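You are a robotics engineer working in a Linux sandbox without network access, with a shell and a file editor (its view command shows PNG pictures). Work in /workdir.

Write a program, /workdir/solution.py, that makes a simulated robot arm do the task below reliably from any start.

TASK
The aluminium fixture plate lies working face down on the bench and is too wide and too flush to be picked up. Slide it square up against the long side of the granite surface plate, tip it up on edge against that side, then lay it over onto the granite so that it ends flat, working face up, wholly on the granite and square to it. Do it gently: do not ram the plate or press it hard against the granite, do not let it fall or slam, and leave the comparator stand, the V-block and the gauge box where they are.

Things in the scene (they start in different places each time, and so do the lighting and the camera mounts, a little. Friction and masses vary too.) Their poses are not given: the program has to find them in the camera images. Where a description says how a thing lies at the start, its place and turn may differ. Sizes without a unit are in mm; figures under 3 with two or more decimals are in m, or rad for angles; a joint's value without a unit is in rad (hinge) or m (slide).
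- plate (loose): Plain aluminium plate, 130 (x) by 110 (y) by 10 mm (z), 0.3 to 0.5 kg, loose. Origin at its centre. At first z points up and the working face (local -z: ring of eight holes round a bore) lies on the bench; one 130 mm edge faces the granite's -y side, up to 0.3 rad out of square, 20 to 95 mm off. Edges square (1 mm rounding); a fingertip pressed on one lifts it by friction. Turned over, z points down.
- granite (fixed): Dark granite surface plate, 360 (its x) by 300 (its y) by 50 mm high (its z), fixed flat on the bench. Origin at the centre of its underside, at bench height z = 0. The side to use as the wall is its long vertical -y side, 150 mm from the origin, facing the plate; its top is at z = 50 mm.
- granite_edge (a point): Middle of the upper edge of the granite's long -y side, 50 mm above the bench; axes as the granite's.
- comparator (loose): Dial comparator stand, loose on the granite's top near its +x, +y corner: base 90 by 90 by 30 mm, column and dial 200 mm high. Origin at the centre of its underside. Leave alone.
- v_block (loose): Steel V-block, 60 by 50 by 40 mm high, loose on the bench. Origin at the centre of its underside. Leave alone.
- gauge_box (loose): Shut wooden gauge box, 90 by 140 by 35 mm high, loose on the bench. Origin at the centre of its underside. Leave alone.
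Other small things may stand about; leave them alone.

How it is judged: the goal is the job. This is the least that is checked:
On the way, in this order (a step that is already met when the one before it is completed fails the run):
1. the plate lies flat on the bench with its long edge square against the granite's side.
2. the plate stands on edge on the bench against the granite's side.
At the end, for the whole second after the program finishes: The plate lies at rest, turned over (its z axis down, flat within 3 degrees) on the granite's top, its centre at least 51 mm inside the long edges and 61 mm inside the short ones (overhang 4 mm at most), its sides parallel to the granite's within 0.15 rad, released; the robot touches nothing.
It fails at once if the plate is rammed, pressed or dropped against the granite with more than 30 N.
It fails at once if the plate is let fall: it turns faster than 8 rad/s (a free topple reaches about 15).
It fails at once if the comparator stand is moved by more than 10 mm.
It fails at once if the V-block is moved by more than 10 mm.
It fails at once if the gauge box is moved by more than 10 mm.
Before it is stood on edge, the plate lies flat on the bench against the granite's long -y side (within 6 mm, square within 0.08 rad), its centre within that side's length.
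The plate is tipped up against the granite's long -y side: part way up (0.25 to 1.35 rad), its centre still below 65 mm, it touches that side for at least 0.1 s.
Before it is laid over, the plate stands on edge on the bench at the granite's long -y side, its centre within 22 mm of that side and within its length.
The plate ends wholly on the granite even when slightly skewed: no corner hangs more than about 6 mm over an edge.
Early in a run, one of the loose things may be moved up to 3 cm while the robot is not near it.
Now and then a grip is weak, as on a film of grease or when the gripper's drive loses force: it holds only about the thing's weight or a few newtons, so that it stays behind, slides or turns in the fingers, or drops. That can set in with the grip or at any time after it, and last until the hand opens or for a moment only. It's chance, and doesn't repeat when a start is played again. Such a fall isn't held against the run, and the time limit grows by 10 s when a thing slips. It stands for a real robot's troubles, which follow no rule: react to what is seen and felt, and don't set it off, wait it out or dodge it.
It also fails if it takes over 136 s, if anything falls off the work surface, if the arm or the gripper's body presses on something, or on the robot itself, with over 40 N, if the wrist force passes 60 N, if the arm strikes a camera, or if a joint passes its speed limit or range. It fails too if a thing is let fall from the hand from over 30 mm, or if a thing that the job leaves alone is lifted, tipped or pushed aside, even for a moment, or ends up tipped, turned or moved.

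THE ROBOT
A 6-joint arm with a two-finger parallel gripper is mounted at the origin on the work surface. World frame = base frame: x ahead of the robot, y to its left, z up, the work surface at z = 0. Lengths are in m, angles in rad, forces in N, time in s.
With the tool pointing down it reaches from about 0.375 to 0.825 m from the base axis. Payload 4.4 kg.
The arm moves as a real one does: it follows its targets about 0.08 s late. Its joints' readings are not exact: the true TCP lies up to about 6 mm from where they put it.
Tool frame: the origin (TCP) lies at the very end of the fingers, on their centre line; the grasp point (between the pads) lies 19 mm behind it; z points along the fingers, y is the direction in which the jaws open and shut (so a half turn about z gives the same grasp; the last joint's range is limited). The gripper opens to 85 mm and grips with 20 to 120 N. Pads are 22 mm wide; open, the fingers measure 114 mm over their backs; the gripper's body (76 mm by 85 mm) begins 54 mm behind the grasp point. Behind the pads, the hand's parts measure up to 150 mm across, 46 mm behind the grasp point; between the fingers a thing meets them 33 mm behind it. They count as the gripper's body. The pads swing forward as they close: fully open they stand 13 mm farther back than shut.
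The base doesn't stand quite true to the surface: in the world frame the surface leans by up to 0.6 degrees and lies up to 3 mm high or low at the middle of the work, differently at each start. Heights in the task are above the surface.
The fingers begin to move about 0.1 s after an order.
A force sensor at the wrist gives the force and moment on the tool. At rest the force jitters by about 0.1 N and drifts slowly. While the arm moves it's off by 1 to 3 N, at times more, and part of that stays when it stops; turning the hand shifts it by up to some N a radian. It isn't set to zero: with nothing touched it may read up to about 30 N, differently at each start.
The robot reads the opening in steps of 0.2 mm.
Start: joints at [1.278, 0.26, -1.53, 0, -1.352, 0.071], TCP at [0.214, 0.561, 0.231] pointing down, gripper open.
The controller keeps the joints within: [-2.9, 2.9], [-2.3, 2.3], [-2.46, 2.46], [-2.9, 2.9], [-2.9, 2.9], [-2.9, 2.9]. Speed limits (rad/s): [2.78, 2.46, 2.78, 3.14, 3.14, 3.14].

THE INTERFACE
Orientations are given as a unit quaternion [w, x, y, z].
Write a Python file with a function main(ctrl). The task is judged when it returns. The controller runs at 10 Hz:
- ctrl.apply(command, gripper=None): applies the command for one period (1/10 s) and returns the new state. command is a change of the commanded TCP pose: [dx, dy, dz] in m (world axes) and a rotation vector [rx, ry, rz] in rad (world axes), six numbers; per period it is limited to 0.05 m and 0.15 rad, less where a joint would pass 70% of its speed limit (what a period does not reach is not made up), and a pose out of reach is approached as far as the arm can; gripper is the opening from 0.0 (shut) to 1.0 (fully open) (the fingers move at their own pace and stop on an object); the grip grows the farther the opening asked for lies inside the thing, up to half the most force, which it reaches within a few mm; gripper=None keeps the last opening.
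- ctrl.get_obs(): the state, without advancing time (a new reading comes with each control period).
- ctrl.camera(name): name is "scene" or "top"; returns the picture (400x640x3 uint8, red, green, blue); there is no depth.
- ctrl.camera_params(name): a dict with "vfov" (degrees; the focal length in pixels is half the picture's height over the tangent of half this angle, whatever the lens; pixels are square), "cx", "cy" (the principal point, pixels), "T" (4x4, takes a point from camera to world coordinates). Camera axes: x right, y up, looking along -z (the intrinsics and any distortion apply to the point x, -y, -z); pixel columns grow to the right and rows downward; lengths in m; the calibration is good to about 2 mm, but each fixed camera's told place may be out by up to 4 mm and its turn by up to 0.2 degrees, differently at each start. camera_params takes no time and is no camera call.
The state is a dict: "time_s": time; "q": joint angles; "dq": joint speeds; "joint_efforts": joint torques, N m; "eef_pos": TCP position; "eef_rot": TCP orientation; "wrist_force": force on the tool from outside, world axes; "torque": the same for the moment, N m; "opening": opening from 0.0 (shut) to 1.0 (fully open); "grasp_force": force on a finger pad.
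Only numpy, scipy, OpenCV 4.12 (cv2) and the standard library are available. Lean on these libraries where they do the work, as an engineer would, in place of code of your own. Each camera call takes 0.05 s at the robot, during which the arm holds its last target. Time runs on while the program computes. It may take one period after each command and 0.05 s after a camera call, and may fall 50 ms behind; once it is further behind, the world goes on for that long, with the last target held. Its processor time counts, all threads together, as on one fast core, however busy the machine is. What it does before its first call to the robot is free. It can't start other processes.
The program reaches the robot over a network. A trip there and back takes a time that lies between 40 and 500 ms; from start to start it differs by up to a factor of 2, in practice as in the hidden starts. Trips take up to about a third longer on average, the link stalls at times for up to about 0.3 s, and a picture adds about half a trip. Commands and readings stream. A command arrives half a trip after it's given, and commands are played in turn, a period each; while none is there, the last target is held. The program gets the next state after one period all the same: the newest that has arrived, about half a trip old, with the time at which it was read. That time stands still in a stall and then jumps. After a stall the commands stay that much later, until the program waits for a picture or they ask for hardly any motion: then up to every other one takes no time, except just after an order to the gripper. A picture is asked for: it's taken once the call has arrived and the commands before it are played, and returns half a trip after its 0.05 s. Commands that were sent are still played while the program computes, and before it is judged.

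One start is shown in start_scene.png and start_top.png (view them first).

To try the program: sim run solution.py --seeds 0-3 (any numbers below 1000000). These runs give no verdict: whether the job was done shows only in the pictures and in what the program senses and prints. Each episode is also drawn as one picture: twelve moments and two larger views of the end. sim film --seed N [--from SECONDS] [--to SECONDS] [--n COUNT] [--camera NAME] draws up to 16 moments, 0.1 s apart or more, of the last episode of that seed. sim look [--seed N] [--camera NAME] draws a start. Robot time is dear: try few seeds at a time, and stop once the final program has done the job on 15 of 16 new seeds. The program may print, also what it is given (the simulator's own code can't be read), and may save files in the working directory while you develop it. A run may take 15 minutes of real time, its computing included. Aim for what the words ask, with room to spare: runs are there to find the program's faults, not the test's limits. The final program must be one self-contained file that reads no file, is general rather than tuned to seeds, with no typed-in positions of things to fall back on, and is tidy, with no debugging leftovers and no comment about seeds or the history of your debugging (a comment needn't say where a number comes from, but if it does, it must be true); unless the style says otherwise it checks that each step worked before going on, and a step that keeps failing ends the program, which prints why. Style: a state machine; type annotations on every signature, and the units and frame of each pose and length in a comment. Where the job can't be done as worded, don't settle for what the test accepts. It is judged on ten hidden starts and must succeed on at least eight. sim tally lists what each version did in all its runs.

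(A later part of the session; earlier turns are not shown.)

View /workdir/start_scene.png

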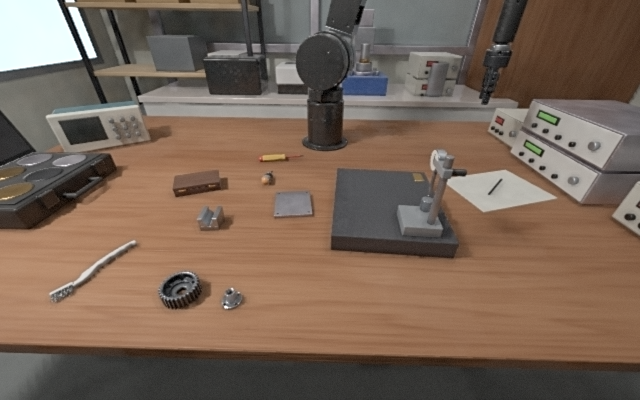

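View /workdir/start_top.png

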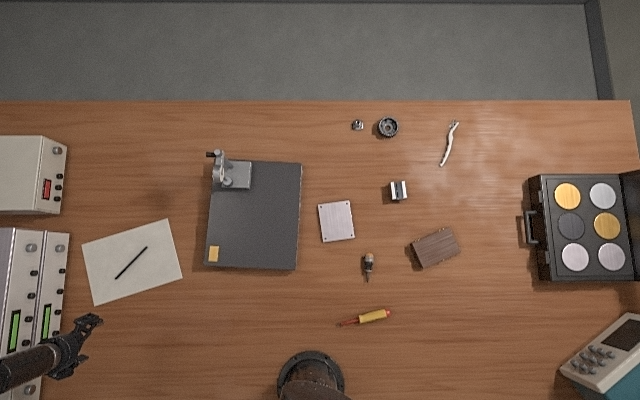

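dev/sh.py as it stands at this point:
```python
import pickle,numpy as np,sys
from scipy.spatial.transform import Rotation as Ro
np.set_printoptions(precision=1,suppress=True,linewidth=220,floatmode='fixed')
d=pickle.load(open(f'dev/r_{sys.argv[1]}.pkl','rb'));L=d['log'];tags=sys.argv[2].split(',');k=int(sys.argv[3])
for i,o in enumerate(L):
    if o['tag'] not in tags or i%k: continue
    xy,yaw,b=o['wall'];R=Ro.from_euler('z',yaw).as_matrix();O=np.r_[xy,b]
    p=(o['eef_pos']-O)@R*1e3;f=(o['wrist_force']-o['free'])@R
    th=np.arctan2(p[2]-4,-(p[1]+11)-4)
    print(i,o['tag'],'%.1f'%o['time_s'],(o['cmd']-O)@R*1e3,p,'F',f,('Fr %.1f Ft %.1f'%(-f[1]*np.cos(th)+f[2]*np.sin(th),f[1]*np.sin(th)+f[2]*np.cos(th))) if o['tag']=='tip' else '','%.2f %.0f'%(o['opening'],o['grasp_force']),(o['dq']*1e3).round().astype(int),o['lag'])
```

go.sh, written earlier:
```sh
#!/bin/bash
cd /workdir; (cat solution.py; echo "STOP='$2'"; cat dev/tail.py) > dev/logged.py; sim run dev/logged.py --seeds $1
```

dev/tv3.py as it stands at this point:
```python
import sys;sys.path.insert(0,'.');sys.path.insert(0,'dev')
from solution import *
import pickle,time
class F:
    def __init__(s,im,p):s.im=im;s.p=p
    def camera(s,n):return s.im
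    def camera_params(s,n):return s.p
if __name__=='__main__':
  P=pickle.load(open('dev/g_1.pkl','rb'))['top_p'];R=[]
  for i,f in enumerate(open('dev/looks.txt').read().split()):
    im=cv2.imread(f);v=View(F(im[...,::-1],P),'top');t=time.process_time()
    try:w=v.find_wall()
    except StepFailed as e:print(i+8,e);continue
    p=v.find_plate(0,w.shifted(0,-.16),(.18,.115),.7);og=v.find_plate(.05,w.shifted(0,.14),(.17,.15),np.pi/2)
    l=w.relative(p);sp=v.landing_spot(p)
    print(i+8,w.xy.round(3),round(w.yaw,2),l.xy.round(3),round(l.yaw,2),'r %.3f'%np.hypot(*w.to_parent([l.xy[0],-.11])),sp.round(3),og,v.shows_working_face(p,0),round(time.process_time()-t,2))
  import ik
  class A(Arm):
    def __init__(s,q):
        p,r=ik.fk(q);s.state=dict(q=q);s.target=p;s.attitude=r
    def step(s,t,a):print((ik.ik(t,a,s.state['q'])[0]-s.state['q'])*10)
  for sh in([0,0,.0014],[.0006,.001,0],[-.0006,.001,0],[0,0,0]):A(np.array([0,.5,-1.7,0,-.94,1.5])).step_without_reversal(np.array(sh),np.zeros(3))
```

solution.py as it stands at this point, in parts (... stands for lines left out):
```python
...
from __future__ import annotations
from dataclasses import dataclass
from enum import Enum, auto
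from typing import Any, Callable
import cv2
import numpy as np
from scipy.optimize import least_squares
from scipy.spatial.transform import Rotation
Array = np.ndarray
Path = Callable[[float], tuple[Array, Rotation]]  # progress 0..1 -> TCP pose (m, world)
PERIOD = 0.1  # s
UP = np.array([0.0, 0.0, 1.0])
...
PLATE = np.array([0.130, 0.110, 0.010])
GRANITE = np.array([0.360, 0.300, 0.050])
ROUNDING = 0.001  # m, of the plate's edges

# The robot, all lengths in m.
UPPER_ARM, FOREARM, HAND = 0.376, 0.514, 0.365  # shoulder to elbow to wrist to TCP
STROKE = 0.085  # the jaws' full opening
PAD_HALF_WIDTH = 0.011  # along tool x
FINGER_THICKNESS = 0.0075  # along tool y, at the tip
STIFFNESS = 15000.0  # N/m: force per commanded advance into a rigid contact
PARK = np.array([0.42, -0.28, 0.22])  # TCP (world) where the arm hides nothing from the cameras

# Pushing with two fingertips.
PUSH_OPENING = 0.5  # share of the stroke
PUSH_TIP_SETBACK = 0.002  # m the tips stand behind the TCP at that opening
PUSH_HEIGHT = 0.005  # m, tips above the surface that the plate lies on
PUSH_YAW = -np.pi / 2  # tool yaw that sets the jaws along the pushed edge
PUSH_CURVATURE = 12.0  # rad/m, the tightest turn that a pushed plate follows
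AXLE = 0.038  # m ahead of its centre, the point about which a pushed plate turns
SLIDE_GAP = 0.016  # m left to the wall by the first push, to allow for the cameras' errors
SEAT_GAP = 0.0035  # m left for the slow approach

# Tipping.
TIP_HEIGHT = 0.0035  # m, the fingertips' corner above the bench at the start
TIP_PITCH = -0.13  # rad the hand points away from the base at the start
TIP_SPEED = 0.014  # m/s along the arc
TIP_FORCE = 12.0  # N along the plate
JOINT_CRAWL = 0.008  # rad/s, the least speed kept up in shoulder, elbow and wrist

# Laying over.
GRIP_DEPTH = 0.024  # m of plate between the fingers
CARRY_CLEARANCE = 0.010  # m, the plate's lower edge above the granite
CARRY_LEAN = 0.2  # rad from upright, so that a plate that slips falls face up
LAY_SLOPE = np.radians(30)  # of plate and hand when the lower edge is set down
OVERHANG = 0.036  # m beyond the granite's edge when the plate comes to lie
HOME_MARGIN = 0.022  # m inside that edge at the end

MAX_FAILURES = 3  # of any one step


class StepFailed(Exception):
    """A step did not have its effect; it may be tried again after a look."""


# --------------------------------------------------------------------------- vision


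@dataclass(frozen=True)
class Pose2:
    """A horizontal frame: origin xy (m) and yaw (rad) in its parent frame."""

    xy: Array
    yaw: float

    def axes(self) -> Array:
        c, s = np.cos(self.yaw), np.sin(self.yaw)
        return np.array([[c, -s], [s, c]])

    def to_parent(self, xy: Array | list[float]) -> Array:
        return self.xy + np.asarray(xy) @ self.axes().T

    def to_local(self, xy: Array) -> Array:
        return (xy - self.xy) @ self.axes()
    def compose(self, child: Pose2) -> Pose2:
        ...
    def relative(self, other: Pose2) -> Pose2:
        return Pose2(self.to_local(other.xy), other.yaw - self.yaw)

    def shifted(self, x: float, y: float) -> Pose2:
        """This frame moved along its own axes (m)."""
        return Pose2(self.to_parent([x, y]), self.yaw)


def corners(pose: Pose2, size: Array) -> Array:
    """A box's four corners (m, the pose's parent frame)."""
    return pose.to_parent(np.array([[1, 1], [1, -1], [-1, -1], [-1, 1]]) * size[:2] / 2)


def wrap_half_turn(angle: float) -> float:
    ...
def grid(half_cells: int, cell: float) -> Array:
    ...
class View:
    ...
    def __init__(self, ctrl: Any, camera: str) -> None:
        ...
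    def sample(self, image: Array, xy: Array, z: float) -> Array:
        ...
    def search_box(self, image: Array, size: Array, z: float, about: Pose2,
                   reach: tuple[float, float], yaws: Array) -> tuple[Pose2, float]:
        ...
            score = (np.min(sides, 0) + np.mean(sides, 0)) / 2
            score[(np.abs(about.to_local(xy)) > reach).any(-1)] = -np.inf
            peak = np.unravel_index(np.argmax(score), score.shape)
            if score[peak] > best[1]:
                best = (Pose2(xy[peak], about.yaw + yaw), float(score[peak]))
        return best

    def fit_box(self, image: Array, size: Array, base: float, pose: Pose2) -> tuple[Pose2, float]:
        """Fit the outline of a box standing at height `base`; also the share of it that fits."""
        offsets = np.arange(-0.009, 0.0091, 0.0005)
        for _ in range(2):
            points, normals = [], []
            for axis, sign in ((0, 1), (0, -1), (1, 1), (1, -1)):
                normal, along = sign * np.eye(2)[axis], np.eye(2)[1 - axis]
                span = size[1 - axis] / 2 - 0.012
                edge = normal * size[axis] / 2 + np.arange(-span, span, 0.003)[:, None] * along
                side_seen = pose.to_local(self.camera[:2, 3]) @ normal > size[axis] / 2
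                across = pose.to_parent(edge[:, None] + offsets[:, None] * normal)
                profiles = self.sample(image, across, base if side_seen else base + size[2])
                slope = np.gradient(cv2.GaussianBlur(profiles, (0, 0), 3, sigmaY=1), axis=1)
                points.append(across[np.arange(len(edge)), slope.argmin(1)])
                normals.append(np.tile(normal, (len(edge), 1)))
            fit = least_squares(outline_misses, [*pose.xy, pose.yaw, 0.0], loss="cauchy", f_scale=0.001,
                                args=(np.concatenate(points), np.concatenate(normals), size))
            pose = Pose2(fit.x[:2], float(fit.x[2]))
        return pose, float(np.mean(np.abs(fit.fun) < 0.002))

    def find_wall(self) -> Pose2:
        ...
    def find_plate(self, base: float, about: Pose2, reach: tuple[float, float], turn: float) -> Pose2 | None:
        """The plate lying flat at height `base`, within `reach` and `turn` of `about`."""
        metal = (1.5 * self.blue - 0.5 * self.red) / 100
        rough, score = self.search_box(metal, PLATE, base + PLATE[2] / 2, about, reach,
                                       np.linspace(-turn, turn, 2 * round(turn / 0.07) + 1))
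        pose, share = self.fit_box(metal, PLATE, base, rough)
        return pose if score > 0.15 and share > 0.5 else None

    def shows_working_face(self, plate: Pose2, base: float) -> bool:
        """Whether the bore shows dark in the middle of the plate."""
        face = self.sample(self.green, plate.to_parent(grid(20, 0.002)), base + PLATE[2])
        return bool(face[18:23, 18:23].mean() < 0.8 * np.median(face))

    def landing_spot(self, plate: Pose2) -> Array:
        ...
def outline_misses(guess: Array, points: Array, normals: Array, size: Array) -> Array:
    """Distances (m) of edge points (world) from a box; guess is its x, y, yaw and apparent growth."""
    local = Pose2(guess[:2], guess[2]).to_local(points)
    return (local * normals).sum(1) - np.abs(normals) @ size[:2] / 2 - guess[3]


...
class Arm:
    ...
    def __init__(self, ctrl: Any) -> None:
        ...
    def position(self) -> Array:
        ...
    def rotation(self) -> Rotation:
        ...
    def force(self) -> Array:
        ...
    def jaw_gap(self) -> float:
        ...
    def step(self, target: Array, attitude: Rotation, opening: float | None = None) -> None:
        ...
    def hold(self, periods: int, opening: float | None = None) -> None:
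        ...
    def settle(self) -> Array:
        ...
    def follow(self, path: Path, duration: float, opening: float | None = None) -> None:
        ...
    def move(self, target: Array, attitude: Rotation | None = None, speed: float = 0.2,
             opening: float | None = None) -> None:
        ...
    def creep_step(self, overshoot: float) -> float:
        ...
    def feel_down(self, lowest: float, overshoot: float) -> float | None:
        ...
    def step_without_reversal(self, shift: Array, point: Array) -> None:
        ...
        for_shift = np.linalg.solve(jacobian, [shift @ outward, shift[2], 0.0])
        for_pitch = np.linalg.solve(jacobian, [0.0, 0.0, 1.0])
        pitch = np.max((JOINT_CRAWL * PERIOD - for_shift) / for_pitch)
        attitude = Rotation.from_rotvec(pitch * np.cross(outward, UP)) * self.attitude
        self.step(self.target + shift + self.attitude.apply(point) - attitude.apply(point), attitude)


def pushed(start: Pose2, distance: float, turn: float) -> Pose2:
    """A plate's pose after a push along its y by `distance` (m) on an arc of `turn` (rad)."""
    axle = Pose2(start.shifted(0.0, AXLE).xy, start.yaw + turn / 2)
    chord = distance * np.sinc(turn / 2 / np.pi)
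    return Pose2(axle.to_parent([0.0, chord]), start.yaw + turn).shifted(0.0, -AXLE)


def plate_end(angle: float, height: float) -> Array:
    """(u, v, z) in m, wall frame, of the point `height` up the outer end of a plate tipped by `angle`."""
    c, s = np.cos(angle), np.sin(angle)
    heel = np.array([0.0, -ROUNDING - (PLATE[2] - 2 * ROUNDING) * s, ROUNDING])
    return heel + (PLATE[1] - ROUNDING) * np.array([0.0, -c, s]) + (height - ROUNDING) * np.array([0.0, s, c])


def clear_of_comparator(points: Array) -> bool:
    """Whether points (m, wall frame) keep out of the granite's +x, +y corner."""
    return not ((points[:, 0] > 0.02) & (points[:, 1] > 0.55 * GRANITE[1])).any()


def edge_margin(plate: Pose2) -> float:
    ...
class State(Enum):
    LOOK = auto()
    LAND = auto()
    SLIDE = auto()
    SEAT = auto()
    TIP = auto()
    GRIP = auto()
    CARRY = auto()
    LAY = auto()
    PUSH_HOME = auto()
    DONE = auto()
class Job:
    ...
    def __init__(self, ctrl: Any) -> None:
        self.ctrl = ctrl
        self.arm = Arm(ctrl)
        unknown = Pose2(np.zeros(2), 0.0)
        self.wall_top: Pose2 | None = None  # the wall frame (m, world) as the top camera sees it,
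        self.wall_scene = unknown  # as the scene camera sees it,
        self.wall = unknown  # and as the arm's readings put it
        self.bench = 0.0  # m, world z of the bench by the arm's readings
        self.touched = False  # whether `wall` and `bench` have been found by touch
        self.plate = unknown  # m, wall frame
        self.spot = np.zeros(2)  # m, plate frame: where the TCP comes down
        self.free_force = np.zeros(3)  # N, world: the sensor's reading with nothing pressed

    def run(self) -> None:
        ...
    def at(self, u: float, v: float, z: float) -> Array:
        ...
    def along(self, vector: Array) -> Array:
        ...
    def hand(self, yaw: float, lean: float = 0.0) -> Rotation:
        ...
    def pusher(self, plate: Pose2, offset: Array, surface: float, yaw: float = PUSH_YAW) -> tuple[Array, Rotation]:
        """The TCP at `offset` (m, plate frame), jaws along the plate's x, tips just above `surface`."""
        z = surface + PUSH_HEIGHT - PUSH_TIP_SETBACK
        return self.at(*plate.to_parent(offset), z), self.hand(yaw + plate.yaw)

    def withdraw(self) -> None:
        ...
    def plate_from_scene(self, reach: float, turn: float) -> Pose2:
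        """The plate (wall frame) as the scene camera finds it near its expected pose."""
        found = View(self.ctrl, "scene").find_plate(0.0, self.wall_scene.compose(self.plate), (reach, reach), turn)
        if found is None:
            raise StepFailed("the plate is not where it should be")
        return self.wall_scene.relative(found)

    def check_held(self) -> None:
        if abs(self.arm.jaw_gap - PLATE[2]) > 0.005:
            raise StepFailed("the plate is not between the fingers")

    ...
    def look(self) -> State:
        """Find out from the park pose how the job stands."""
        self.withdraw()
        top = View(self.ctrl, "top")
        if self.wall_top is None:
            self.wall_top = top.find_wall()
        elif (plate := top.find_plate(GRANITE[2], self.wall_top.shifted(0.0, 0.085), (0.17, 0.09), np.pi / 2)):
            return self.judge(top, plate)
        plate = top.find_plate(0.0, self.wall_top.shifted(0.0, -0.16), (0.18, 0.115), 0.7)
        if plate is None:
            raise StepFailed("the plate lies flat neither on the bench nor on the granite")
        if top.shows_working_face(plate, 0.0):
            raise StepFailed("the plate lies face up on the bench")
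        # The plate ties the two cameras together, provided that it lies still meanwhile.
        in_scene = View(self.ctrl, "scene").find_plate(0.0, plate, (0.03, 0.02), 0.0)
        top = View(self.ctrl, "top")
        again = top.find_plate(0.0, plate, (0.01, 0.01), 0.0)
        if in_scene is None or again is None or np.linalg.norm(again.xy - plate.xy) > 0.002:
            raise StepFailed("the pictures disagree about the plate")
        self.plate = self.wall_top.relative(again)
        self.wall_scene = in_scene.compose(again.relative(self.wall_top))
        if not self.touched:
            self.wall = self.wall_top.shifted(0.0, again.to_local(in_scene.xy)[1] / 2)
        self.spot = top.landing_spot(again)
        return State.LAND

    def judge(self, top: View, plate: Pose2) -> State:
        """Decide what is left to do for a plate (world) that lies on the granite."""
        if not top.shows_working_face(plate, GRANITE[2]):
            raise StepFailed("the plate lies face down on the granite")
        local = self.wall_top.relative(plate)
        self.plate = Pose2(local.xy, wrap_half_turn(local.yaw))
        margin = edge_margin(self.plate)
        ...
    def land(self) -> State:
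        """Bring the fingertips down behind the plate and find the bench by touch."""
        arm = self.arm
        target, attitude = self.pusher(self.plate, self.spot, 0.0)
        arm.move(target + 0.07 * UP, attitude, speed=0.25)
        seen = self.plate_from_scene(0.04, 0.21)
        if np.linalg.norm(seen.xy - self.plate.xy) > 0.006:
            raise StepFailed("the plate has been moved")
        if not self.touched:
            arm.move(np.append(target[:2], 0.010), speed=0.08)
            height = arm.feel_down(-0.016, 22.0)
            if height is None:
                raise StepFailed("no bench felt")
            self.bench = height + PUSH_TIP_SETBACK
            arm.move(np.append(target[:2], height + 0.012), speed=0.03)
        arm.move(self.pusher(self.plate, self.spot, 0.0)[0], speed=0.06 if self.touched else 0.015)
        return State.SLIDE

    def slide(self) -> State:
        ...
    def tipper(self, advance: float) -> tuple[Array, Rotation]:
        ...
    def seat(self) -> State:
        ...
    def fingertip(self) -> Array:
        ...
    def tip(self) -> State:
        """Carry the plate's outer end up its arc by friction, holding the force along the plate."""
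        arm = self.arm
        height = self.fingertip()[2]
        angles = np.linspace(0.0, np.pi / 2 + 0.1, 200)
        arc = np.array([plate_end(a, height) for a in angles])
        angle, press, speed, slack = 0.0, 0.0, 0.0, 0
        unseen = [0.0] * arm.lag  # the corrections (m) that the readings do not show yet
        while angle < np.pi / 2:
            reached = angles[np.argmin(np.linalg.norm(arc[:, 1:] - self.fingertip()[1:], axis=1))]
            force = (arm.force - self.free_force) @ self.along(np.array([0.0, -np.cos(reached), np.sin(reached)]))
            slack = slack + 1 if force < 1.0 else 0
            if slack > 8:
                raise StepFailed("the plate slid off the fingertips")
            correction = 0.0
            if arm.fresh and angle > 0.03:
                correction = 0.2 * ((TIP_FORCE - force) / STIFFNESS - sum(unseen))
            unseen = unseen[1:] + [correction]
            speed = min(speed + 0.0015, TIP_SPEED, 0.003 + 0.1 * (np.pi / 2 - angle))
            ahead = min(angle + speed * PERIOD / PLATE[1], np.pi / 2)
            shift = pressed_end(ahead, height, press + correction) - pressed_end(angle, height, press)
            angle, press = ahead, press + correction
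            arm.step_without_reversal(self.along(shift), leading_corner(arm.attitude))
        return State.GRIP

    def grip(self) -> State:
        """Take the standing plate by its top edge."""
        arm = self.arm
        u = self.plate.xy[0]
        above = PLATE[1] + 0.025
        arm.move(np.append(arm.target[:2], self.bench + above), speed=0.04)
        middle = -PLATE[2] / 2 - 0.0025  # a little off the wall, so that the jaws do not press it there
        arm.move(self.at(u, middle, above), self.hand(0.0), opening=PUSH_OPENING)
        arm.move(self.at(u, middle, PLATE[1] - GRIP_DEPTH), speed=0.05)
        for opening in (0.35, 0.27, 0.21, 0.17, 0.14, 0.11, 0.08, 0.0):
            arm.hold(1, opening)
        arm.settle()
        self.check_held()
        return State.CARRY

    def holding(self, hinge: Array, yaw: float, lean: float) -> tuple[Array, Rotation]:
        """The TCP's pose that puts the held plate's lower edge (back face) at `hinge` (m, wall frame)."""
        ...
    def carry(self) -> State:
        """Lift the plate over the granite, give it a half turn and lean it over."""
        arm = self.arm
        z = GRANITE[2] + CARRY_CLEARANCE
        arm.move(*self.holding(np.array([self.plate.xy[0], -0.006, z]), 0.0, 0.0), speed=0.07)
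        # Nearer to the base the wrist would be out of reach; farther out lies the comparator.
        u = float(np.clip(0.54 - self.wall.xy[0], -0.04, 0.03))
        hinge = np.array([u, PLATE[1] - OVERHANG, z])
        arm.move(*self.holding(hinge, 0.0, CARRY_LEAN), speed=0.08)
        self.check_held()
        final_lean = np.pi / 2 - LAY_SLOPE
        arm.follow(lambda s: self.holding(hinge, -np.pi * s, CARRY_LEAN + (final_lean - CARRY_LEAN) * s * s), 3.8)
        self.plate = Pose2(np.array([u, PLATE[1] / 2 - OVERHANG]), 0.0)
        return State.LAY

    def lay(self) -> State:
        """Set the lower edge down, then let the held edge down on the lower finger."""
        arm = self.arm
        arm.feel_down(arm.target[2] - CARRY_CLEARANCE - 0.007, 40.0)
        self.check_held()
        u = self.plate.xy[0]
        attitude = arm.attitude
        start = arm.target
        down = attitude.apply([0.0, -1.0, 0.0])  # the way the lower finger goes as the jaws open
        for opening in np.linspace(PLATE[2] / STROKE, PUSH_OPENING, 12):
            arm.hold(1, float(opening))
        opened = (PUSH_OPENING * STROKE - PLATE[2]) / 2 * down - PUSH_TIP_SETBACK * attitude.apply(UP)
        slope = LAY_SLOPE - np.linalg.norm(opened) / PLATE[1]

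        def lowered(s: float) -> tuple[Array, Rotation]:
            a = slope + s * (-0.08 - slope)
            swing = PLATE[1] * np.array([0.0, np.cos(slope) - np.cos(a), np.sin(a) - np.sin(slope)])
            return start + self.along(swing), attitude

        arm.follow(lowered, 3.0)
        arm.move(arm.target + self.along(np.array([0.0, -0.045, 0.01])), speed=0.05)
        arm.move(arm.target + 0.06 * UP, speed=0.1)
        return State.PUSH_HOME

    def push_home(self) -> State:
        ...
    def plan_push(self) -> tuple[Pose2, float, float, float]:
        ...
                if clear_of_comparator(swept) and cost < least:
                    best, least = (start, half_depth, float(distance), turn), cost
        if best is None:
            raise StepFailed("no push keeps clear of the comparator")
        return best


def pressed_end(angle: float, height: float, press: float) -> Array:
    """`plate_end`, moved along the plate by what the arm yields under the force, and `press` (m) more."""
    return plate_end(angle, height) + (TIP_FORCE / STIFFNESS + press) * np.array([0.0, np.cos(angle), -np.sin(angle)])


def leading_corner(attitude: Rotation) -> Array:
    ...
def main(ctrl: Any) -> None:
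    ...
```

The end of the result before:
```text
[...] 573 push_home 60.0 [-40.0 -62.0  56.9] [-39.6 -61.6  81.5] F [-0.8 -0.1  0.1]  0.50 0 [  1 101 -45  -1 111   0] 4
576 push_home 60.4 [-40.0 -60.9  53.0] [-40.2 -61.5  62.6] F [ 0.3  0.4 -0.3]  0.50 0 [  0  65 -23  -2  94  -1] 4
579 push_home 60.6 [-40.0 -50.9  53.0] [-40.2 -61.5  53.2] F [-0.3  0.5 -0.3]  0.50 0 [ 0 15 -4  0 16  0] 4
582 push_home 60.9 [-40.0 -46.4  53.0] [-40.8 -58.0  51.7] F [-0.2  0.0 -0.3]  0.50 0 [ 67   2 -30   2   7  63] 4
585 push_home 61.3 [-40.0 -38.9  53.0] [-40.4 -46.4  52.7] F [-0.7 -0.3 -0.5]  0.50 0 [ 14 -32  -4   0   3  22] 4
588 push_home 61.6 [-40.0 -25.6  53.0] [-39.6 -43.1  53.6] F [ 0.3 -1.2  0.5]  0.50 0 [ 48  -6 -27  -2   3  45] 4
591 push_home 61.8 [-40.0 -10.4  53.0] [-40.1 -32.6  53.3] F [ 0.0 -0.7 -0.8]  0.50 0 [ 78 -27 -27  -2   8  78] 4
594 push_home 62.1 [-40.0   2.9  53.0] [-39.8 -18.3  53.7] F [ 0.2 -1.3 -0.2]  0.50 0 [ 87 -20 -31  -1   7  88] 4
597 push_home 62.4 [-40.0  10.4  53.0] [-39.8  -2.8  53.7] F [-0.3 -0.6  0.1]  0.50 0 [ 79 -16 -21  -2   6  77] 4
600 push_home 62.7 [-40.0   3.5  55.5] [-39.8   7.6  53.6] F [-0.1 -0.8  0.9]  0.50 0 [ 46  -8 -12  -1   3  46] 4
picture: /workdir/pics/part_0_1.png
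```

```bash
cd /workdir; cat > dev/fitv.py <<'E'
import sys;sys.path.insert(0,'.');sys.path.insert(0,'dev')
from tv3 import *
rows=[]
for n in sys.argv[1:]:
    d=pickle.load(open(f'dev/r_{n}.pkl','rb'));W=Pose2(*d['top']);R=[]
    for nm,tag,t,im,P in d['ims']:
        if nm!='scene':continue
        v=View(F(im,P),nm);p=v.find_plate(0,W.shifted(0,-.12),(.08,.08),.35)
        if p is None: print(n,tag,'none');continue
        l=W.relative(p);print(n,tag,(l.xy*1e3).round(1),round(l.yaw,3))
        def pr(xy,z):
            s=(np.c_[xy,np.full(len(xy),z)]-v.camera[:3,3])@v.camera[:3,:3];return v.centre+v.focal*s[:,:2]*[1,-1]/-s[:,2:]
        c=pr(p.xy[None],0)[0].astype(int)-[45,35];big=cv2.resize(im[c[1]:c[1]+70,c[0]:c[0]+90,::-1],None,fx=6,fy=6,interpolation=cv2.INTER_CUBIC)
        for z in(0,.01):cv2.polylines(big,[(((pr(corners(p,PLATE),z)-c)*6+2.5)*16).astype(np.int32)],True,(0,255,0),1,cv2.LINE_AA,4)
        R.append(big)
    rows.append(np.hstack((R+[R[0]*0]*3)[:3]))
cv2.imwrite('m.png',np.vstack(rows))
E
python3 dev/fitv.py 0; python3 dev/sh.py 0 slide 2
```

View /workdir/m.png

View /workdir/pics/part_0_1.png

```text
0 look [ -21.6 -131.4] -0.052
0 land [ -21.8 -131.5] -0.048
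0 slide [-23.4 -74.3] 0.006
104 slide 12.6 [ -30.6 -201.1    3.0] [ -30.5 -204.7    9.6] F [ -2.0 -11.0  -5.5]  0.50 0 [-5  8  1  1  2  2] 4
106 slide 12.7 [ -30.3 -194.3    3.0] [ -31.3 -204.5    6.5] F [ -2.2 -11.4  -5.4]  0.50 0 [ 0 44  0  0 46 -2] 4
108 slide 12.9 [ -30.1 -190.7    3.0] [ -31.4 -204.5    3.2] F [ -1.8 -10.9  -5.3]  0.50 0 [-1  2 -1  0 17 62] 4
110 slide 13.2 [ -29.8 -188.9    3.0] [ -30.5 -197.6    1.3] F [ -1.8 -10.6  -5.8]  0.50 0 [ 74 -31 -76   1  14  50] 4
112 slide 13.4 [ -29.1 -184.0    3.0] [ -30.7 -190.3    2.6] F [ -2.2 -11.2  -6.7]  0.50 0 [ 19 -38 -15   0   6  14] 4
114 slide 13.6 [ -28.1 -176.8    3.0] [ -29.1 -189.6    4.4] F [ -2.9 -12.0  -6.6]  0.50 0 [18 -1  1  0  6 10] 4
116 slide 13.8 [ -27.0 -168.4    3.0] [ -29.1 -185.7    3.2] F [ -1.5 -12.5  -4.8]  0.50 1 [ 46 -14 -36   1   7  15] 4
118 slide 14.0 [ -25.9 -159.5    3.0] [ -28.2 -177.3    3.4] F [ -2.1 -11.7  -6.3]  0.50 0 [ 62 -30 -36   1  12  23] 4
120 slide 14.2 [ -24.9 -151.0    3.0] [ -26.8 -169.0    3.8] F [ -1.2 -12.4  -6.0]  0.50 0 [ 68 -26 -40   0  13  26] 4
122 slide 14.3 [ -24.1 -143.9    3.0] [ -26.0 -162.4    3.7] F [ -2.3 -12.6  -4.6]  0.50 1 [ 69 -26 -40   0  14  25] 4
124 slide 14.6 [ -23.6 -138.9    3.0] [ -24.8 -151.9    3.7] F [ -2.1 -11.8  -4.8]  0.50 1 [ 63 -24 -36  -1  11  25] 4
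126 slide 14.8 [ -23.4 -137.1    3.0] [ -24.0 -144.2    3.7] F [ -1.9 -12.6  -4.8]  0.50 1 [ 51 -20 -29   0   9  19] 4
128 slide 15.0 [ -26.0 -141.3    3.4] [ -23.5 -139.4    3.6] F [ -2.2 -12.4  -4.6]  0.50 1 [ 34 -12 -19  -1   6  14] 4
130 slide 15.2 [ -30.1 -147.8    3.9] [ -23.2 -136.8    3.6] F [ -2.3 -12.2  -4.9]  0.50 1 [5 0 3 2 1 2] 4
```

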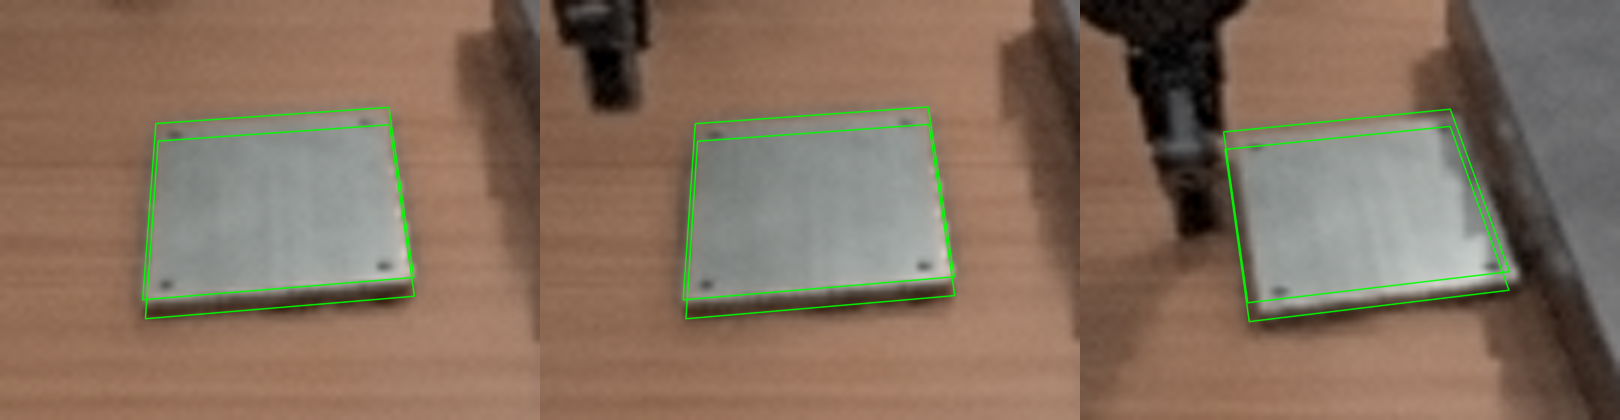

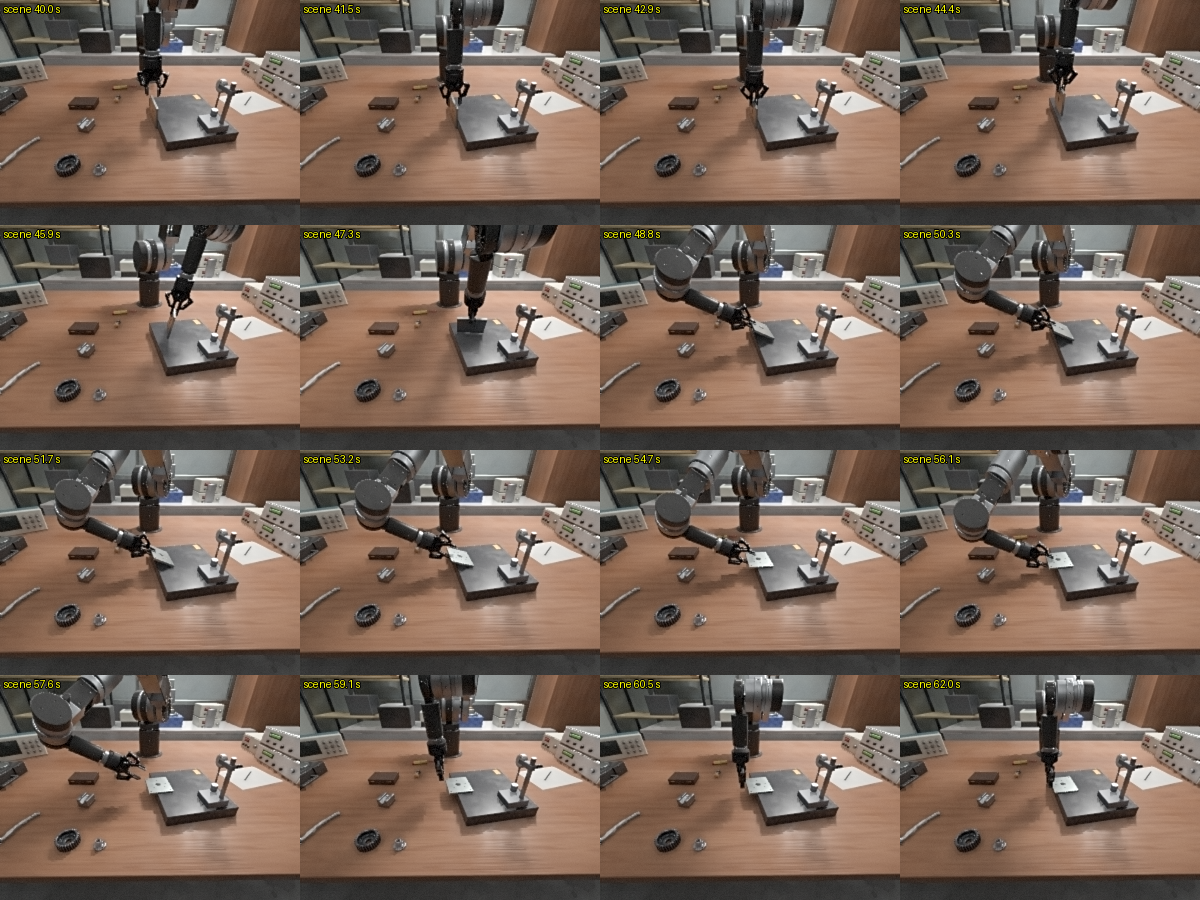

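```bash
cd /workdir; python3 -c "
import pickle,numpy as np
d=pickle.load(open('dev/r_0.pkl','rb'));print(d['top'])
p=pickle.load(open('dev/probe2.pkl','rb'));xy,yaw=p['g'];n=np.array([-np.sin(yaw),np.cos(yaw)]);print(xy-.15*n,yaw,p['p'])
w=xy-.15*n
last=None
for o in d['log']:
    k=(o['tag'],round((o['wall'][0]-w)@n,4),round(o['wall'][2],4),tuple(o['plate'][0].round(4)))
    if k!=last:print(k,'tcp v',((o['eef_pos'][:2]-w)@n).round(4));last=k
"
```

```text
(array([0.61590596, 0.0301351 ]), 0.17780083787779763)
[0.61492481 0.03133645] 0.17764134686217078 (array([ 0.61103669, -0.09715828]), 0.12715300456808645)
('look', np.float64(0.0778), 0.0, (np.float64(0.0), np.float64(0.0))) tcp v 0.5917
('land', np.float64(-0.0065), 0.0, (np.float64(-0.0267), np.float64(-0.1248))) tcp v -0.2722
('land', np.float64(-0.0065), -0.0003, (np.float64(-0.0267), np.float64(-0.1248))) tcp v -0.2107
('slide', np.float64(-0.0065), -0.0003, (np.float64(-0.0267), np.float64(-0.1248))) tcp v -0.2108
('slide', np.float64(-0.0065), -0.0003, (np.float64(-0.0234), np.float64(-0.0711))) tcp v -0.1478
('seat', np.float64(-0.0178), -0.0003, (np.float64(-0.0196), np.float64(-0.0598))) tcp v -0.1533
('tip', np.float64(-0.0112), -0.0003, (np.float64(-0.0196), np.float64(-0.0598))) tcp v -0.1321
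('grip', np.float64(-0.0112), -0.0003, (np.float64(-0.0196), np.float64(-0.0598))) tcp v -0.0265
('carry', np.float64(-0.0112), -0.0003, (np.float64(-0.0196), np.float64(-0.0598))) tcp v -0.0184
('lay', np.float64(-0.0112), -0.0003, (np.float64(-0.04), np.float64(0.019))) tcp v -0.005
('push_home', np.float64(-0.0112), -0.0003, (np.float64(-0.04), np.float64(0.019))) tcp v -0.0623
('look', np.float64(-0.0112), -0.0003, (np.float64(-0.04), np.float64(0.019))) tcp v 0.0001
```

```bash
cd /workdir; cat > dev/t4.py <<'E'
import sys;sys.path.insert(0,'.');sys.path.insert(0,'dev')
from tv3 import *
d=pickle.load(open('dev/r_0.pkl','rb'));W=Pose2(*d['top'])
V=[View(F(im,P),nm) for nm,tag,t,im,P in d['ims']];print([(a[0],a[1],a[2]) for a in d['ims']])
f=lambda p:(((W.relative(p).xy)*1e3).round(1),round(W.relative(p).yaw,3))
p=V[0].find_plate(0,W.shifted(0,-.16),(.18,.115),.7);print(f(p))
print(f(V[1].find_plate(0,p,(.03,.02),0.)))
for k,c in((1,-.131),(4,-.074)):
  v=V[k];metal=(1.5*v.blue-.5*v.red)/100
  for du in(-.006,0,.006):
    for dv in(-.004,0,.004):
        q,s=v.fit_box(metal,PLATE,0,W.shifted(-.022+du,c+dv));print(k,du,dv,f(q),round(s,2))
E
python3 dev/t4.py
```

```text
[('top', 'look', 3.2917), ('scene', 'look', 3.9417), ('top', 'look', 4.4583), ('scene', 'land', 6.0583), ('scene', 'slide', 15.8083), ('top', 'look', 65.2833)]
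(array([ -26.7, -124.8]), -0.051)
(array([ -26.2, -135.2]), -0.052)
1 -0.006 -0.004 (array([ -26.3, -134.9]), -0.05) 0.72
1 -0.006 0 (array([ -29.9, -130.9]), -0.047) 0.78
1 -0.006 0.004 (array([ -25.9, -127.2]), -0.047) 0.72
1 0 -0.004 (array([ -25.7, -135. ]), -0.053) 0.72
1 0 0 (array([ -21.6, -131.4]), -0.052) 0.76
1 0 0.004 (array([ -21.4, -131.3]), -0.051) 0.78
1 0.006 -0.004 (array([ -21.8, -131.3]), -0.051) 0.76
1 0.006 0 (array([ -21.7, -131.4]), -0.051) 0.75
1 0.006 0.004 (array([ -21.7, -131.4]), -0.051) 0.73
4 -0.006 -0.004 (array([-23.9, -66.5]), 0.008) 0.68
4 -0.006 0 (array([-27.8, -70.1]), 0.009) 0.75
4 -0.006 0.004 (array([-27.7, -70.1]), 0.007) 0.75
4 0 -0.004 (array([-27.6, -70.5]), 0.01) 0.74
4 0 0 (array([-23.2, -74.4]), 0.005) 0.72
4 0 0.004 (array([-19.1, -70.1]), 0.006) 0.72
4 0.006 -0.004 (array([-18.8, -70.1]), 0.008) 0.75
4 0.006 0 (array([-18.7, -70.1]), 0.006) 0.75
4 0.006 0.004 (array([-18.7, -70.1]), 0.006) 0.75
```

```bash
cd /workdir && python3 - <<'E'
s=open('solution.py').read()
def rep(a,b):
    global s
    assert a in s,a
    s=s.replace(a,b)
def between(a,b,new):
    global s
    i=s.index(a);j=s.index(b,i);s=s[:i]+new+s[j:]
rep("PARK = np.array([0.42, -0.28, 0.22])","PARK = np.array([0.36, -0.38, 0.22])")
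rep("PUSH_TIP_SETBACK = 0.002  # m the tips stand behind the TCP at that opening\n","")
rep("SEAT_GAP = 0.0035","SEAT_GAP = 0.005")
rep("TIP_FORCE = 12.0","TIP_FORCE = 13.0")
rep("OVERHANG = 0.036","LAY_OPENING = 0.65  # share of the stroke: room for the plate to swing down between the fingers\nOVERHANG = 0.036")
rep('''def corners(''','''@dataclass(frozen=True)
class Sighting:
    """A box found in a picture."""

    pose: Pose2  # m, world frame
    contrast: float  # against its surroundings
    doubt: float  # m by which the two sides across its y disagree with the fitted place


def corners(''')
between("    def fit_box(","    def shows_working_face",'''    def find_box(self, rough_image: Array, edge_image: Array, size: Array, base: float, about: Pose2,
                 reach: tuple[float, float], yaws: Array) -> Sighting | None:
        """Search for a box standing at height `base`, then fit its outline to the picture's edges."""
        pose, contrast = self.search_box(rough_image, size, base + size[2], about, reach, yaws)
        for _ in range(3):
            fit = least_squares(outline_misses, [*pose.xy, pose.yaw, 0.0, 0.0], loss="soft_l1", f_scale=0.0005,
                                args=(*self.edge_points(edge_image, size, base, pose), size))
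            pose = Pose2(fit.x[:2], float(fit.x[2]))
        if contrast < 0.15 or np.median(np.abs(fit.fun)) > 0.002 or np.abs(fit.x[3:]).max() > 0.007:
            return None
        return Sighting(pose, contrast, float(abs(fit.x[4])))

    def edge_points(self, image: Array, size: Array, base: float, pose: Pose2) -> tuple[Array, Array]:
        """Where the image falls most steeply across a box's outline, with the sides' normals (box frame)."""
        offsets = np.arange(-0.009, 0.0091, 0.0005)
        points, normals = [], []
        for axis, sign in ((0, 1), (0, -1), (1, 1), (1, -1)):
            normal, along = sign * np.eye(2)[axis], np.eye(2)[1 - axis]
            span = size[1 - axis] / 2 - 0.012
            edge = normal * size[axis] / 2 + np.arange(-span, span, 0.003)[:, None] * along
            side_seen = pose.to_local(self.camera[:2, 3]) @ normal > size[axis] / 2
            across = pose.to_parent(edge[:, None] + offsets[:, None] * normal)
            profiles = self.sample(image, across, base if side_seen else base + size[2])
            slope = np.gradient(cv2.GaussianBlur(profiles, (0, 0), 3, sigmaY=1), axis=1)
            points.append(across[np.arange(len(edge)), slope.argmin(1)])
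            normals.append(np.tile(normal, (len(edge), 1)))
        return np.concatenate(points), np.concatenate(normals)

    def find_wall(self) -> Pose2:
        """The wall frame, from a search of the arm's whole reach ahead."""
        dark_grey = self.grey * np.clip((220 - self.green) / 50, 0, 1)
        granite = self.find_box(dark_grey, -np.minimum(self.tint, 45), GRANITE, 0.0,
                                Pose2(np.array([0.6, 0.1]), 0.0), (0.25, 0.4), np.arange(-0.48, 0.49, 0.04))
        if granite is None:
            raise StepFailed("the granite is not in sight")
        return granite.pose.shifted(0.0, -GRANITE[1] / 2)

    def find_plate(self, base: float, about: Pose2, reach: tuple[float, float], turn: float) -> Sighting | None:
        """The plate lying flat at height `base`, within `reach` and `turn` (rad) of `about`."""
        metal = (1.5 * self.blue - 0.5 * self.red) / 100
        yaws = np.linspace(-turn, turn, 2 * round(turn / 0.07) + 1)
        return self.find_box(metal, metal, PLATE, base, about, reach, yaws)

''')
rep("guess is its x, y, yaw and apparent growth.","guess is its x, y, yaw and growth along x and y.")
rep("np.abs(normals) @ size[:2] / 2 - guess[3]","np.abs(normals) @ (size[:2] / 2 + guess[3:])")
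rep('''def pushed(''','''def tip_setback(opening: float) -> float:
    """How far (m) the fingertips stand behind the TCP at an opening (share of the stroke)."""
    return 0.013 * opening ** 2.5


def leading_corner(attitude: Rotation) -> Array:
    """The lowest point (m, tool frame) of the shut fingertips' edge that faces the wall."""
    tilt = attitude.apply([0.0, 1.0, 0.0])[2]
    return np.array([-PAD_HALF_WIDTH, -FINGER_THICKNESS * np.sign(tilt), 0.0])


def pushed(''')
between("def pressed_end","def main","")
between("def plate_end","def clear_of",'''def plate_end(angle: float, height: float, press: float = 0.0) -> Array:
    """A point (m, wall frame) on the outer end of a plate tipped up against the wall by `angle`.

    It lies `height` (m) from the working face and `press` (m) inside the end.
    """
    c, s = np.cos(angle), np.sin(angle)
    heel = np.array([0.0, -ROUNDING - (PLATE[2] - 2 * ROUNDING) * s, ROUNDING])
    return (heel + (PLATE[1] - ROUNDING - press) * np.array([0.0, -c, s])
            + (height - ROUNDING) * np.array([0.0, s, c]))


''')
rep("pressed_end(","plate_end(")
rep("angle, press, speed, slack = 0.0, 0.0, 0.0, 0","angle, press, speed, slack = 0.0, TIP_FORCE / STIFFNESS, 0.0, 0")
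rep('''            if arm.fresh and angle > 0.03:
                correction = 0.2 *''','''            if arm.fresh and angle > 0.01:
                correction = 0.3 *''')
rep("PUSH_HEIGHT - PUSH_TIP_SETBACK","PUSH_HEIGHT - tip_setback(PUSH_OPENING)")
rep("height + PUSH_TIP_SETBACK","height + tip_setback(PUSH_OPENING)")
rep("np.append(target[:2], 0.010)","np.append(target[:2], 0.012)")
rep('''        """The plate (wall frame) as the scene camera finds it near its expected pose."""''','''        """The plate (wall frame) as the scene camera finds it; in doubt, nearer to the wall."""''')
rep("return self.wall_scene.relative(found)","return self.wall_scene.relative(found.pose.shifted(0.0, found.doubt))")
rep("if np.linalg.norm(seen.xy - self.plate.xy) > 0.006:","if np.linalg.norm(seen.xy - self.plate.xy) > 0.007:")
rep("if abs(self.arm.jaw_gap - PLATE[2]) > 0.005:","if self.arm.jaw_gap < PLATE[2] / 2:")
rep("        self.plate = unknown  #","        self.stood_up = False  # whether the plate has been on edge since it was last seen flat\n        self.plate = unknown  #")
between("        if self.wall_top is None:","    def judge",'''        if self.wall_top is None:
            self.wall_top = top.find_wall()
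        on_bench = top.find_plate(0.0, self.wall_top.shifted(0.0, -0.16), (0.18, 0.115), 0.7)
        if self.stood_up:
            on_granite = top.find_plate(GRANITE[2], self.wall_top.shifted(0.0, 0.085), (0.17, 0.09), np.pi / 2)
            if on_granite and not (on_bench and on_bench.contrast > on_granite.contrast):
                return self.judge(top, on_granite.pose)
            if on_bench is None:
                return State.GRIP  # edge on, it hardly shows: feel for it where it stood
        if on_bench is None:
            raise StepFailed("the plate is not in sight on the bench")
        if top.shows_working_face(on_bench.pose, 0.0):
            raise StepFailed("the plate lies face up on the bench")
        self.stood_up = False
        # The plate ties the two cameras together, provided that it lies still meanwhile.
        in_scene = View(self.ctrl, "scene").find_plate(0.0, on_bench.pose, (0.03, 0.02), 0.0)
        top = View(self.ctrl, "top")
        in_top = top.find_plate(0.0, on_bench.pose, (0.01, 0.01), 0.0)
        if in_scene is None or in_top is None or np.linalg.norm(in_top.pose.xy - on_bench.pose.xy) > 0.002:
            raise StepFailed("the pictures disagree about the plate")
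        self.plate = self.wall_top.relative(in_top.pose)
        disagreement = in_scene.pose.xy - in_top.pose.xy
        self.wall_scene = Pose2(self.wall_top.xy + disagreement, self.wall_top.yaw)
        if not self.touched:
            self.wall = self.wall_top.shifted(0.0, self.wall_top.to_local(self.wall_scene.xy)[1] / 2)
        self.spot = top.landing_spot(in_top.pose)
        return State.LAND

''')
rep('''        return State.GRIP

    def grip''','''        self.stood_up = True
        self.stand_u = float(self.plate.xy[0])
        return State.GRIP

    def grip''')
rep("        self.plate = unknown  #","        self.stand_u = 0.0  # m, wall frame: where along the wall it stood\n        self.plate = unknown  #")
between("        u = self.plate.xy[0]\n        above","        self.check_held()",'''        above = PLATE[1] + 0.025
        if arm.target[2] < self.bench + above:
            arm.move(np.append(arm.target[:2], self.bench + above), speed=0.04)
        middle = -PLATE[2] / 2 - 0.0025  # a little off the wall, so that the jaws do not press it there
        arm.move(self.at(self.stand_u, middle, above), self.hand(0.0), opening=0.8)
        arm.move(self.at(self.stand_u, middle, PLATE[1] - GRIP_DEPTH), speed=0.05)
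        for opening in (0.6, 0.45, 0.35, 0.27, 0.21, 0.17, 0.14, 0.11, 0.08, 0.0):
            arm.hold(1, opening)
        arm.settle()
        if arm.jaw_gap > 1.5 * PLATE[2]:
            arm.hold(6, 0.8)
            raise StepFailed("the fingers did not close flat on the plate")
''')
rep("np.array([self.plate.xy[0], -0.006, z])","np.array([self.stand_u, -0.006, z])")
between("        arm.feel_down(arm.target[2] - CARRY","        arm.move(arm.target + self.along(np.array([0.0, -0.045",'''        arm.feel_down(arm.target[2] - CARRY_CLEARANCE - 0.007, 25.0)
        self.check_held()
        start, attitude = arm.target, arm.attitude
        shut = PLATE[2] / STROKE

        def swing(slope: float, opening: float) -> Array:
            """The TCP (m, world) that keeps the lower pad under the plate's edge at `slope`."""
            edge = PLATE[1] * np.array([0.0, np.cos(LAY_SLOPE) - np.cos(slope), np.sin(slope) - np.sin(LAY_SLOPE)])
            pad = [0.0, -(opening - shut) * STROKE / 2, tip_setback(shut) - tip_setback(opening)]
            return start + self.along(edge) - attitude.apply(pad)

        # Opening the jaws lowers the plate the first part of the way, the arm the rest.
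        for opening in np.linspace(shut, LAY_OPENING, 16):
            slope = LAY_SLOPE - (opening - shut) * STROKE / 2 / PLATE[1]
            arm.step(swing(slope, opening), attitude, float(opening))
        arm.follow(lambda s: (swing(slope + s * (-0.06 - slope), LAY_OPENING), attitude), 3.5)
''')
open('solution.py','w').write(s)
E
sed -i 's/l=w.relative(p);/p=p.pose;l=w.relative(p);/; s/w.shifted(0,.14),(.17,.15)/w.shifted(0,.085),(.17,.09)/' dev/tv3.py; python3 dev/tv3.py | awk '{print}' | cut -c1-130 | grep -v "None False"
cat > dev/stat.py <<'E'
import pickle,numpy as np,sys
from scipy.spatial.transform import Rotation as Ro
for n in sys.argv[1:]:
    d=pickle.load(open(f'dev/r_{n}.pkl','rb'));L=d['log'];T=lambda t:[o for o in L if o['tag']==t]
    xy,yaw=d['top'];R=Ro.from_euler('z',yaw).as_matrix();nv=R[:2,1];sh=lambda o:(o['wall'][0]-xy)@nv*1e3
    def loc(o):return (o['eef_pos']-np.r_[o['wall'][0],o['wall'][2]])@R*1e3
    s=f"{n} lag{L[-1]['lag']} yaw{yaw:+.2f} "
    try:
        s+=f"wall avg{sh(T('land')[-1]):+.1f} seen{sh(T('seat')[0]):+.1f} true{sh(T('tip')[0]):+.1f} err{sh(T('tip')[0])-sh(T('seat')[0]):+.1f} z{T('seat')[0]['wall'][2]*1e3:+.1f} "
        la=T('land');s+=f"touchF{max(o['wrist_force'][2] for o in la+T('slide'))-la[-1]['wrist_force'][2]:.0f} h{loc(T('tip')[0])[2]:.1f} "
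        Fr=[];Ft=[]
        for o in T('tip'):
            p=loc(o);f=(o['wrist_force']-o['free'])@R;th=np.arctan2(p[2]-4,-(p[1]+11)-4);Fr.append(-f[1]*np.cos(th)+f[2]*np.sin(th));Ft.append(f[1]*np.sin(th)+f[2]*np.cos(th))
        Fr=np.array(Fr);s+=f"Fr {Fr[6:].min():.1f}..{Fr.max():.1f} {Fr[8::14].round().astype(int)} Ftend{max(Ft[-10:]):.1f} top{loc(T('tip')[-1])[2]:.1f} "
        g=T('grip');s+=f"gripF{((g[-1]['wrist_force']-g[-14]['wrist_force'])@R).round().astype(int)} "
        l=T('lay');f0=l[l[0]['lag']+2]['wrist_force'][2];fz=np.array([o['wrist_force'][2]-f0 for o in l]);op=np.array([o['opening'] for o in l]);k=np.argmax(op>.2)
        s+=f"set z{loc(l[np.argmax(fz>3)])[2]:.1f} F{fz[:k].max():.0f} later{fz[k:].max():.1f} "
        p=T('push_home');f=np.array([o['wrist_force'] for o in p[-35:]]);s+=f"push{np.ptp(f,axis=0).max():.1f} q{np.abs([o['q'] for o in L]).max(0)[[2,5]].round(2)}"
    except Exception as e:s+=repr(e)
    print(s)
E
dev/go.sh 2-5 | grep -v "s  [A-Z_]*$"; python3 dev/stat.py 0 1 2 3 4
```

```text
[-7.92561365e-18 -4.09895755e-02 -2.50787895e-02  4.00233767e-18
  7.97056287e-03  0.00000000e+00]
[ 1.67928704e-02 -9.53789334e-03 -1.37366755e-02 -8.85844780e-05
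  3.07760749e-02  1.68451847e-02]
[ 1.68011424e-02 -1.59410158e-02 -2.28437564e-02 -3.68052573e-05
  8.65569943e-03  1.68228492e-02]
[-4.28949465e-17 -8.00745332e-03 -1.14942755e-02  5.14716845e-18
  1.36067192e-02 -2.22044605e-15]
seed 2: ran (87.21 s, 0.58 s of it while the program computed)
  peaks (forces smoothed over 0.04 s; joint_speed as a share of its limit): {'wrist_N': 23.35, 'joint_speed': 0.6}
  printed:
    LAND failed: the plate has been moved
    On the granite: 24 mm inside its edges, -0.000 rad out of square.
    Done: the plate lies face up and square on the granite.
    log 4
seed 3: ran (83.3 s, 0.5 s of it while the program computed)
  peaks (forces smoothed over 0.04 s; joint_speed as a share of its limit): {'wrist_N': 58.01, 'joint_speed': 0.54}
  printed:
    On the granite: 23 mm inside its edges, -0.002 rad out of square.
    Done: the plate lies face up and square on the granite.
    log 3
seed 4: ran (72.83 s, 0.49 s of it while the program computed)
  peaks (forces smoothed over 0.04 s; joint_speed as a share of its limit): {'wrist_N': 43.26, 'joint_speed': 0.54}
  printed:
    On the granite: 22 mm inside its edges, -0.006 rad out of square.
    Done: the plate lies face up and square on the granite.
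    log 1
seed 5: ran (73.48 s, 0.63 s of it while the program computed)
  peaks (forces smoothed over 0.04 s; joint_speed as a share of its limit): {'wrist_N': 30.53, 'joint_speed': 0.54}
  printed:
    On the granite: 21 mm inside its edges, -0.004 rad out of square.
    Done: the plate lies face up and square on the granite.
    log 2
seed 2 drawn, picture: /workdir/pics/film_15_2.png
seed 3 drawn, picture: /workdir/pics/film_15_3.png
seed 4 drawn, picture: /workdir/pics/film_15_4.png
seed 5 drawn, picture: /workdir/pics/film_15_5.png
4 run
0 lag4 yaw+0.18 wall avg-5.2 seen-16.5 true-9.8 err+6.7 z-0.3 touchF21 h4.4 Fr 3.7..14.5 [10  8  7  8  9 12 14 12 12 13] Ftend0.6 top109.9 gripF[-1  0 14] set z96.4 F16 later4.5 push2.5 q[2.21 2.39]
1 lag5 yaw-0.17 wall avg-2.4 seen-7.6 true-3.7 err+3.9 z+4.4 touchF43 h4.6 Fr 3.3..16.5 [ 7  8  9 11 16 11 11 12 14 15] Ftend3.0 top109.1 gripF[-3  2 18] set z95.3 F10 later5.1 push2.3 q[2.31 2.43]
2 lag6 yaw-0.09 wall avg-0.1 seen-4.8 true-7.3 err-2.5 z-1.1 touchF30 h5.1 Fr 3.5..17.3 [ 7 10 10 11 12 15 17 15 15 14] Ftend0.7 top110.8 gripF[ 0  0 12] set z97.4 F12 later4.8 push1.9 q[2.31 2.55]
3 lag6 yaw+0.04 wall avg-1.1 seen-8.0 true-2.3 err+5.7 z-3.9 touchF57 h4.3 Fr 3.9..17.8 [12 10 10 14 15 11 10 11 12 13] Ftend1.2 top110.4 gripF[-1  1 14] set z97.8 F12 later3.4 push1.8 q[2.31 2.43]
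4 lag6 yaw-0.17 wall avg+0.3 seen-10.7 true-5.0 err+5.8 z-1.9 touchF23 h4.3 Fr 5.7..15.7 [ 9 10 10 12 10 11 12 14 15 16] Ftend0.9 top110.8 gripF[-2  1 12] set z97.3 F15 later4.2 push2.2 q[2.31 2.45]
```

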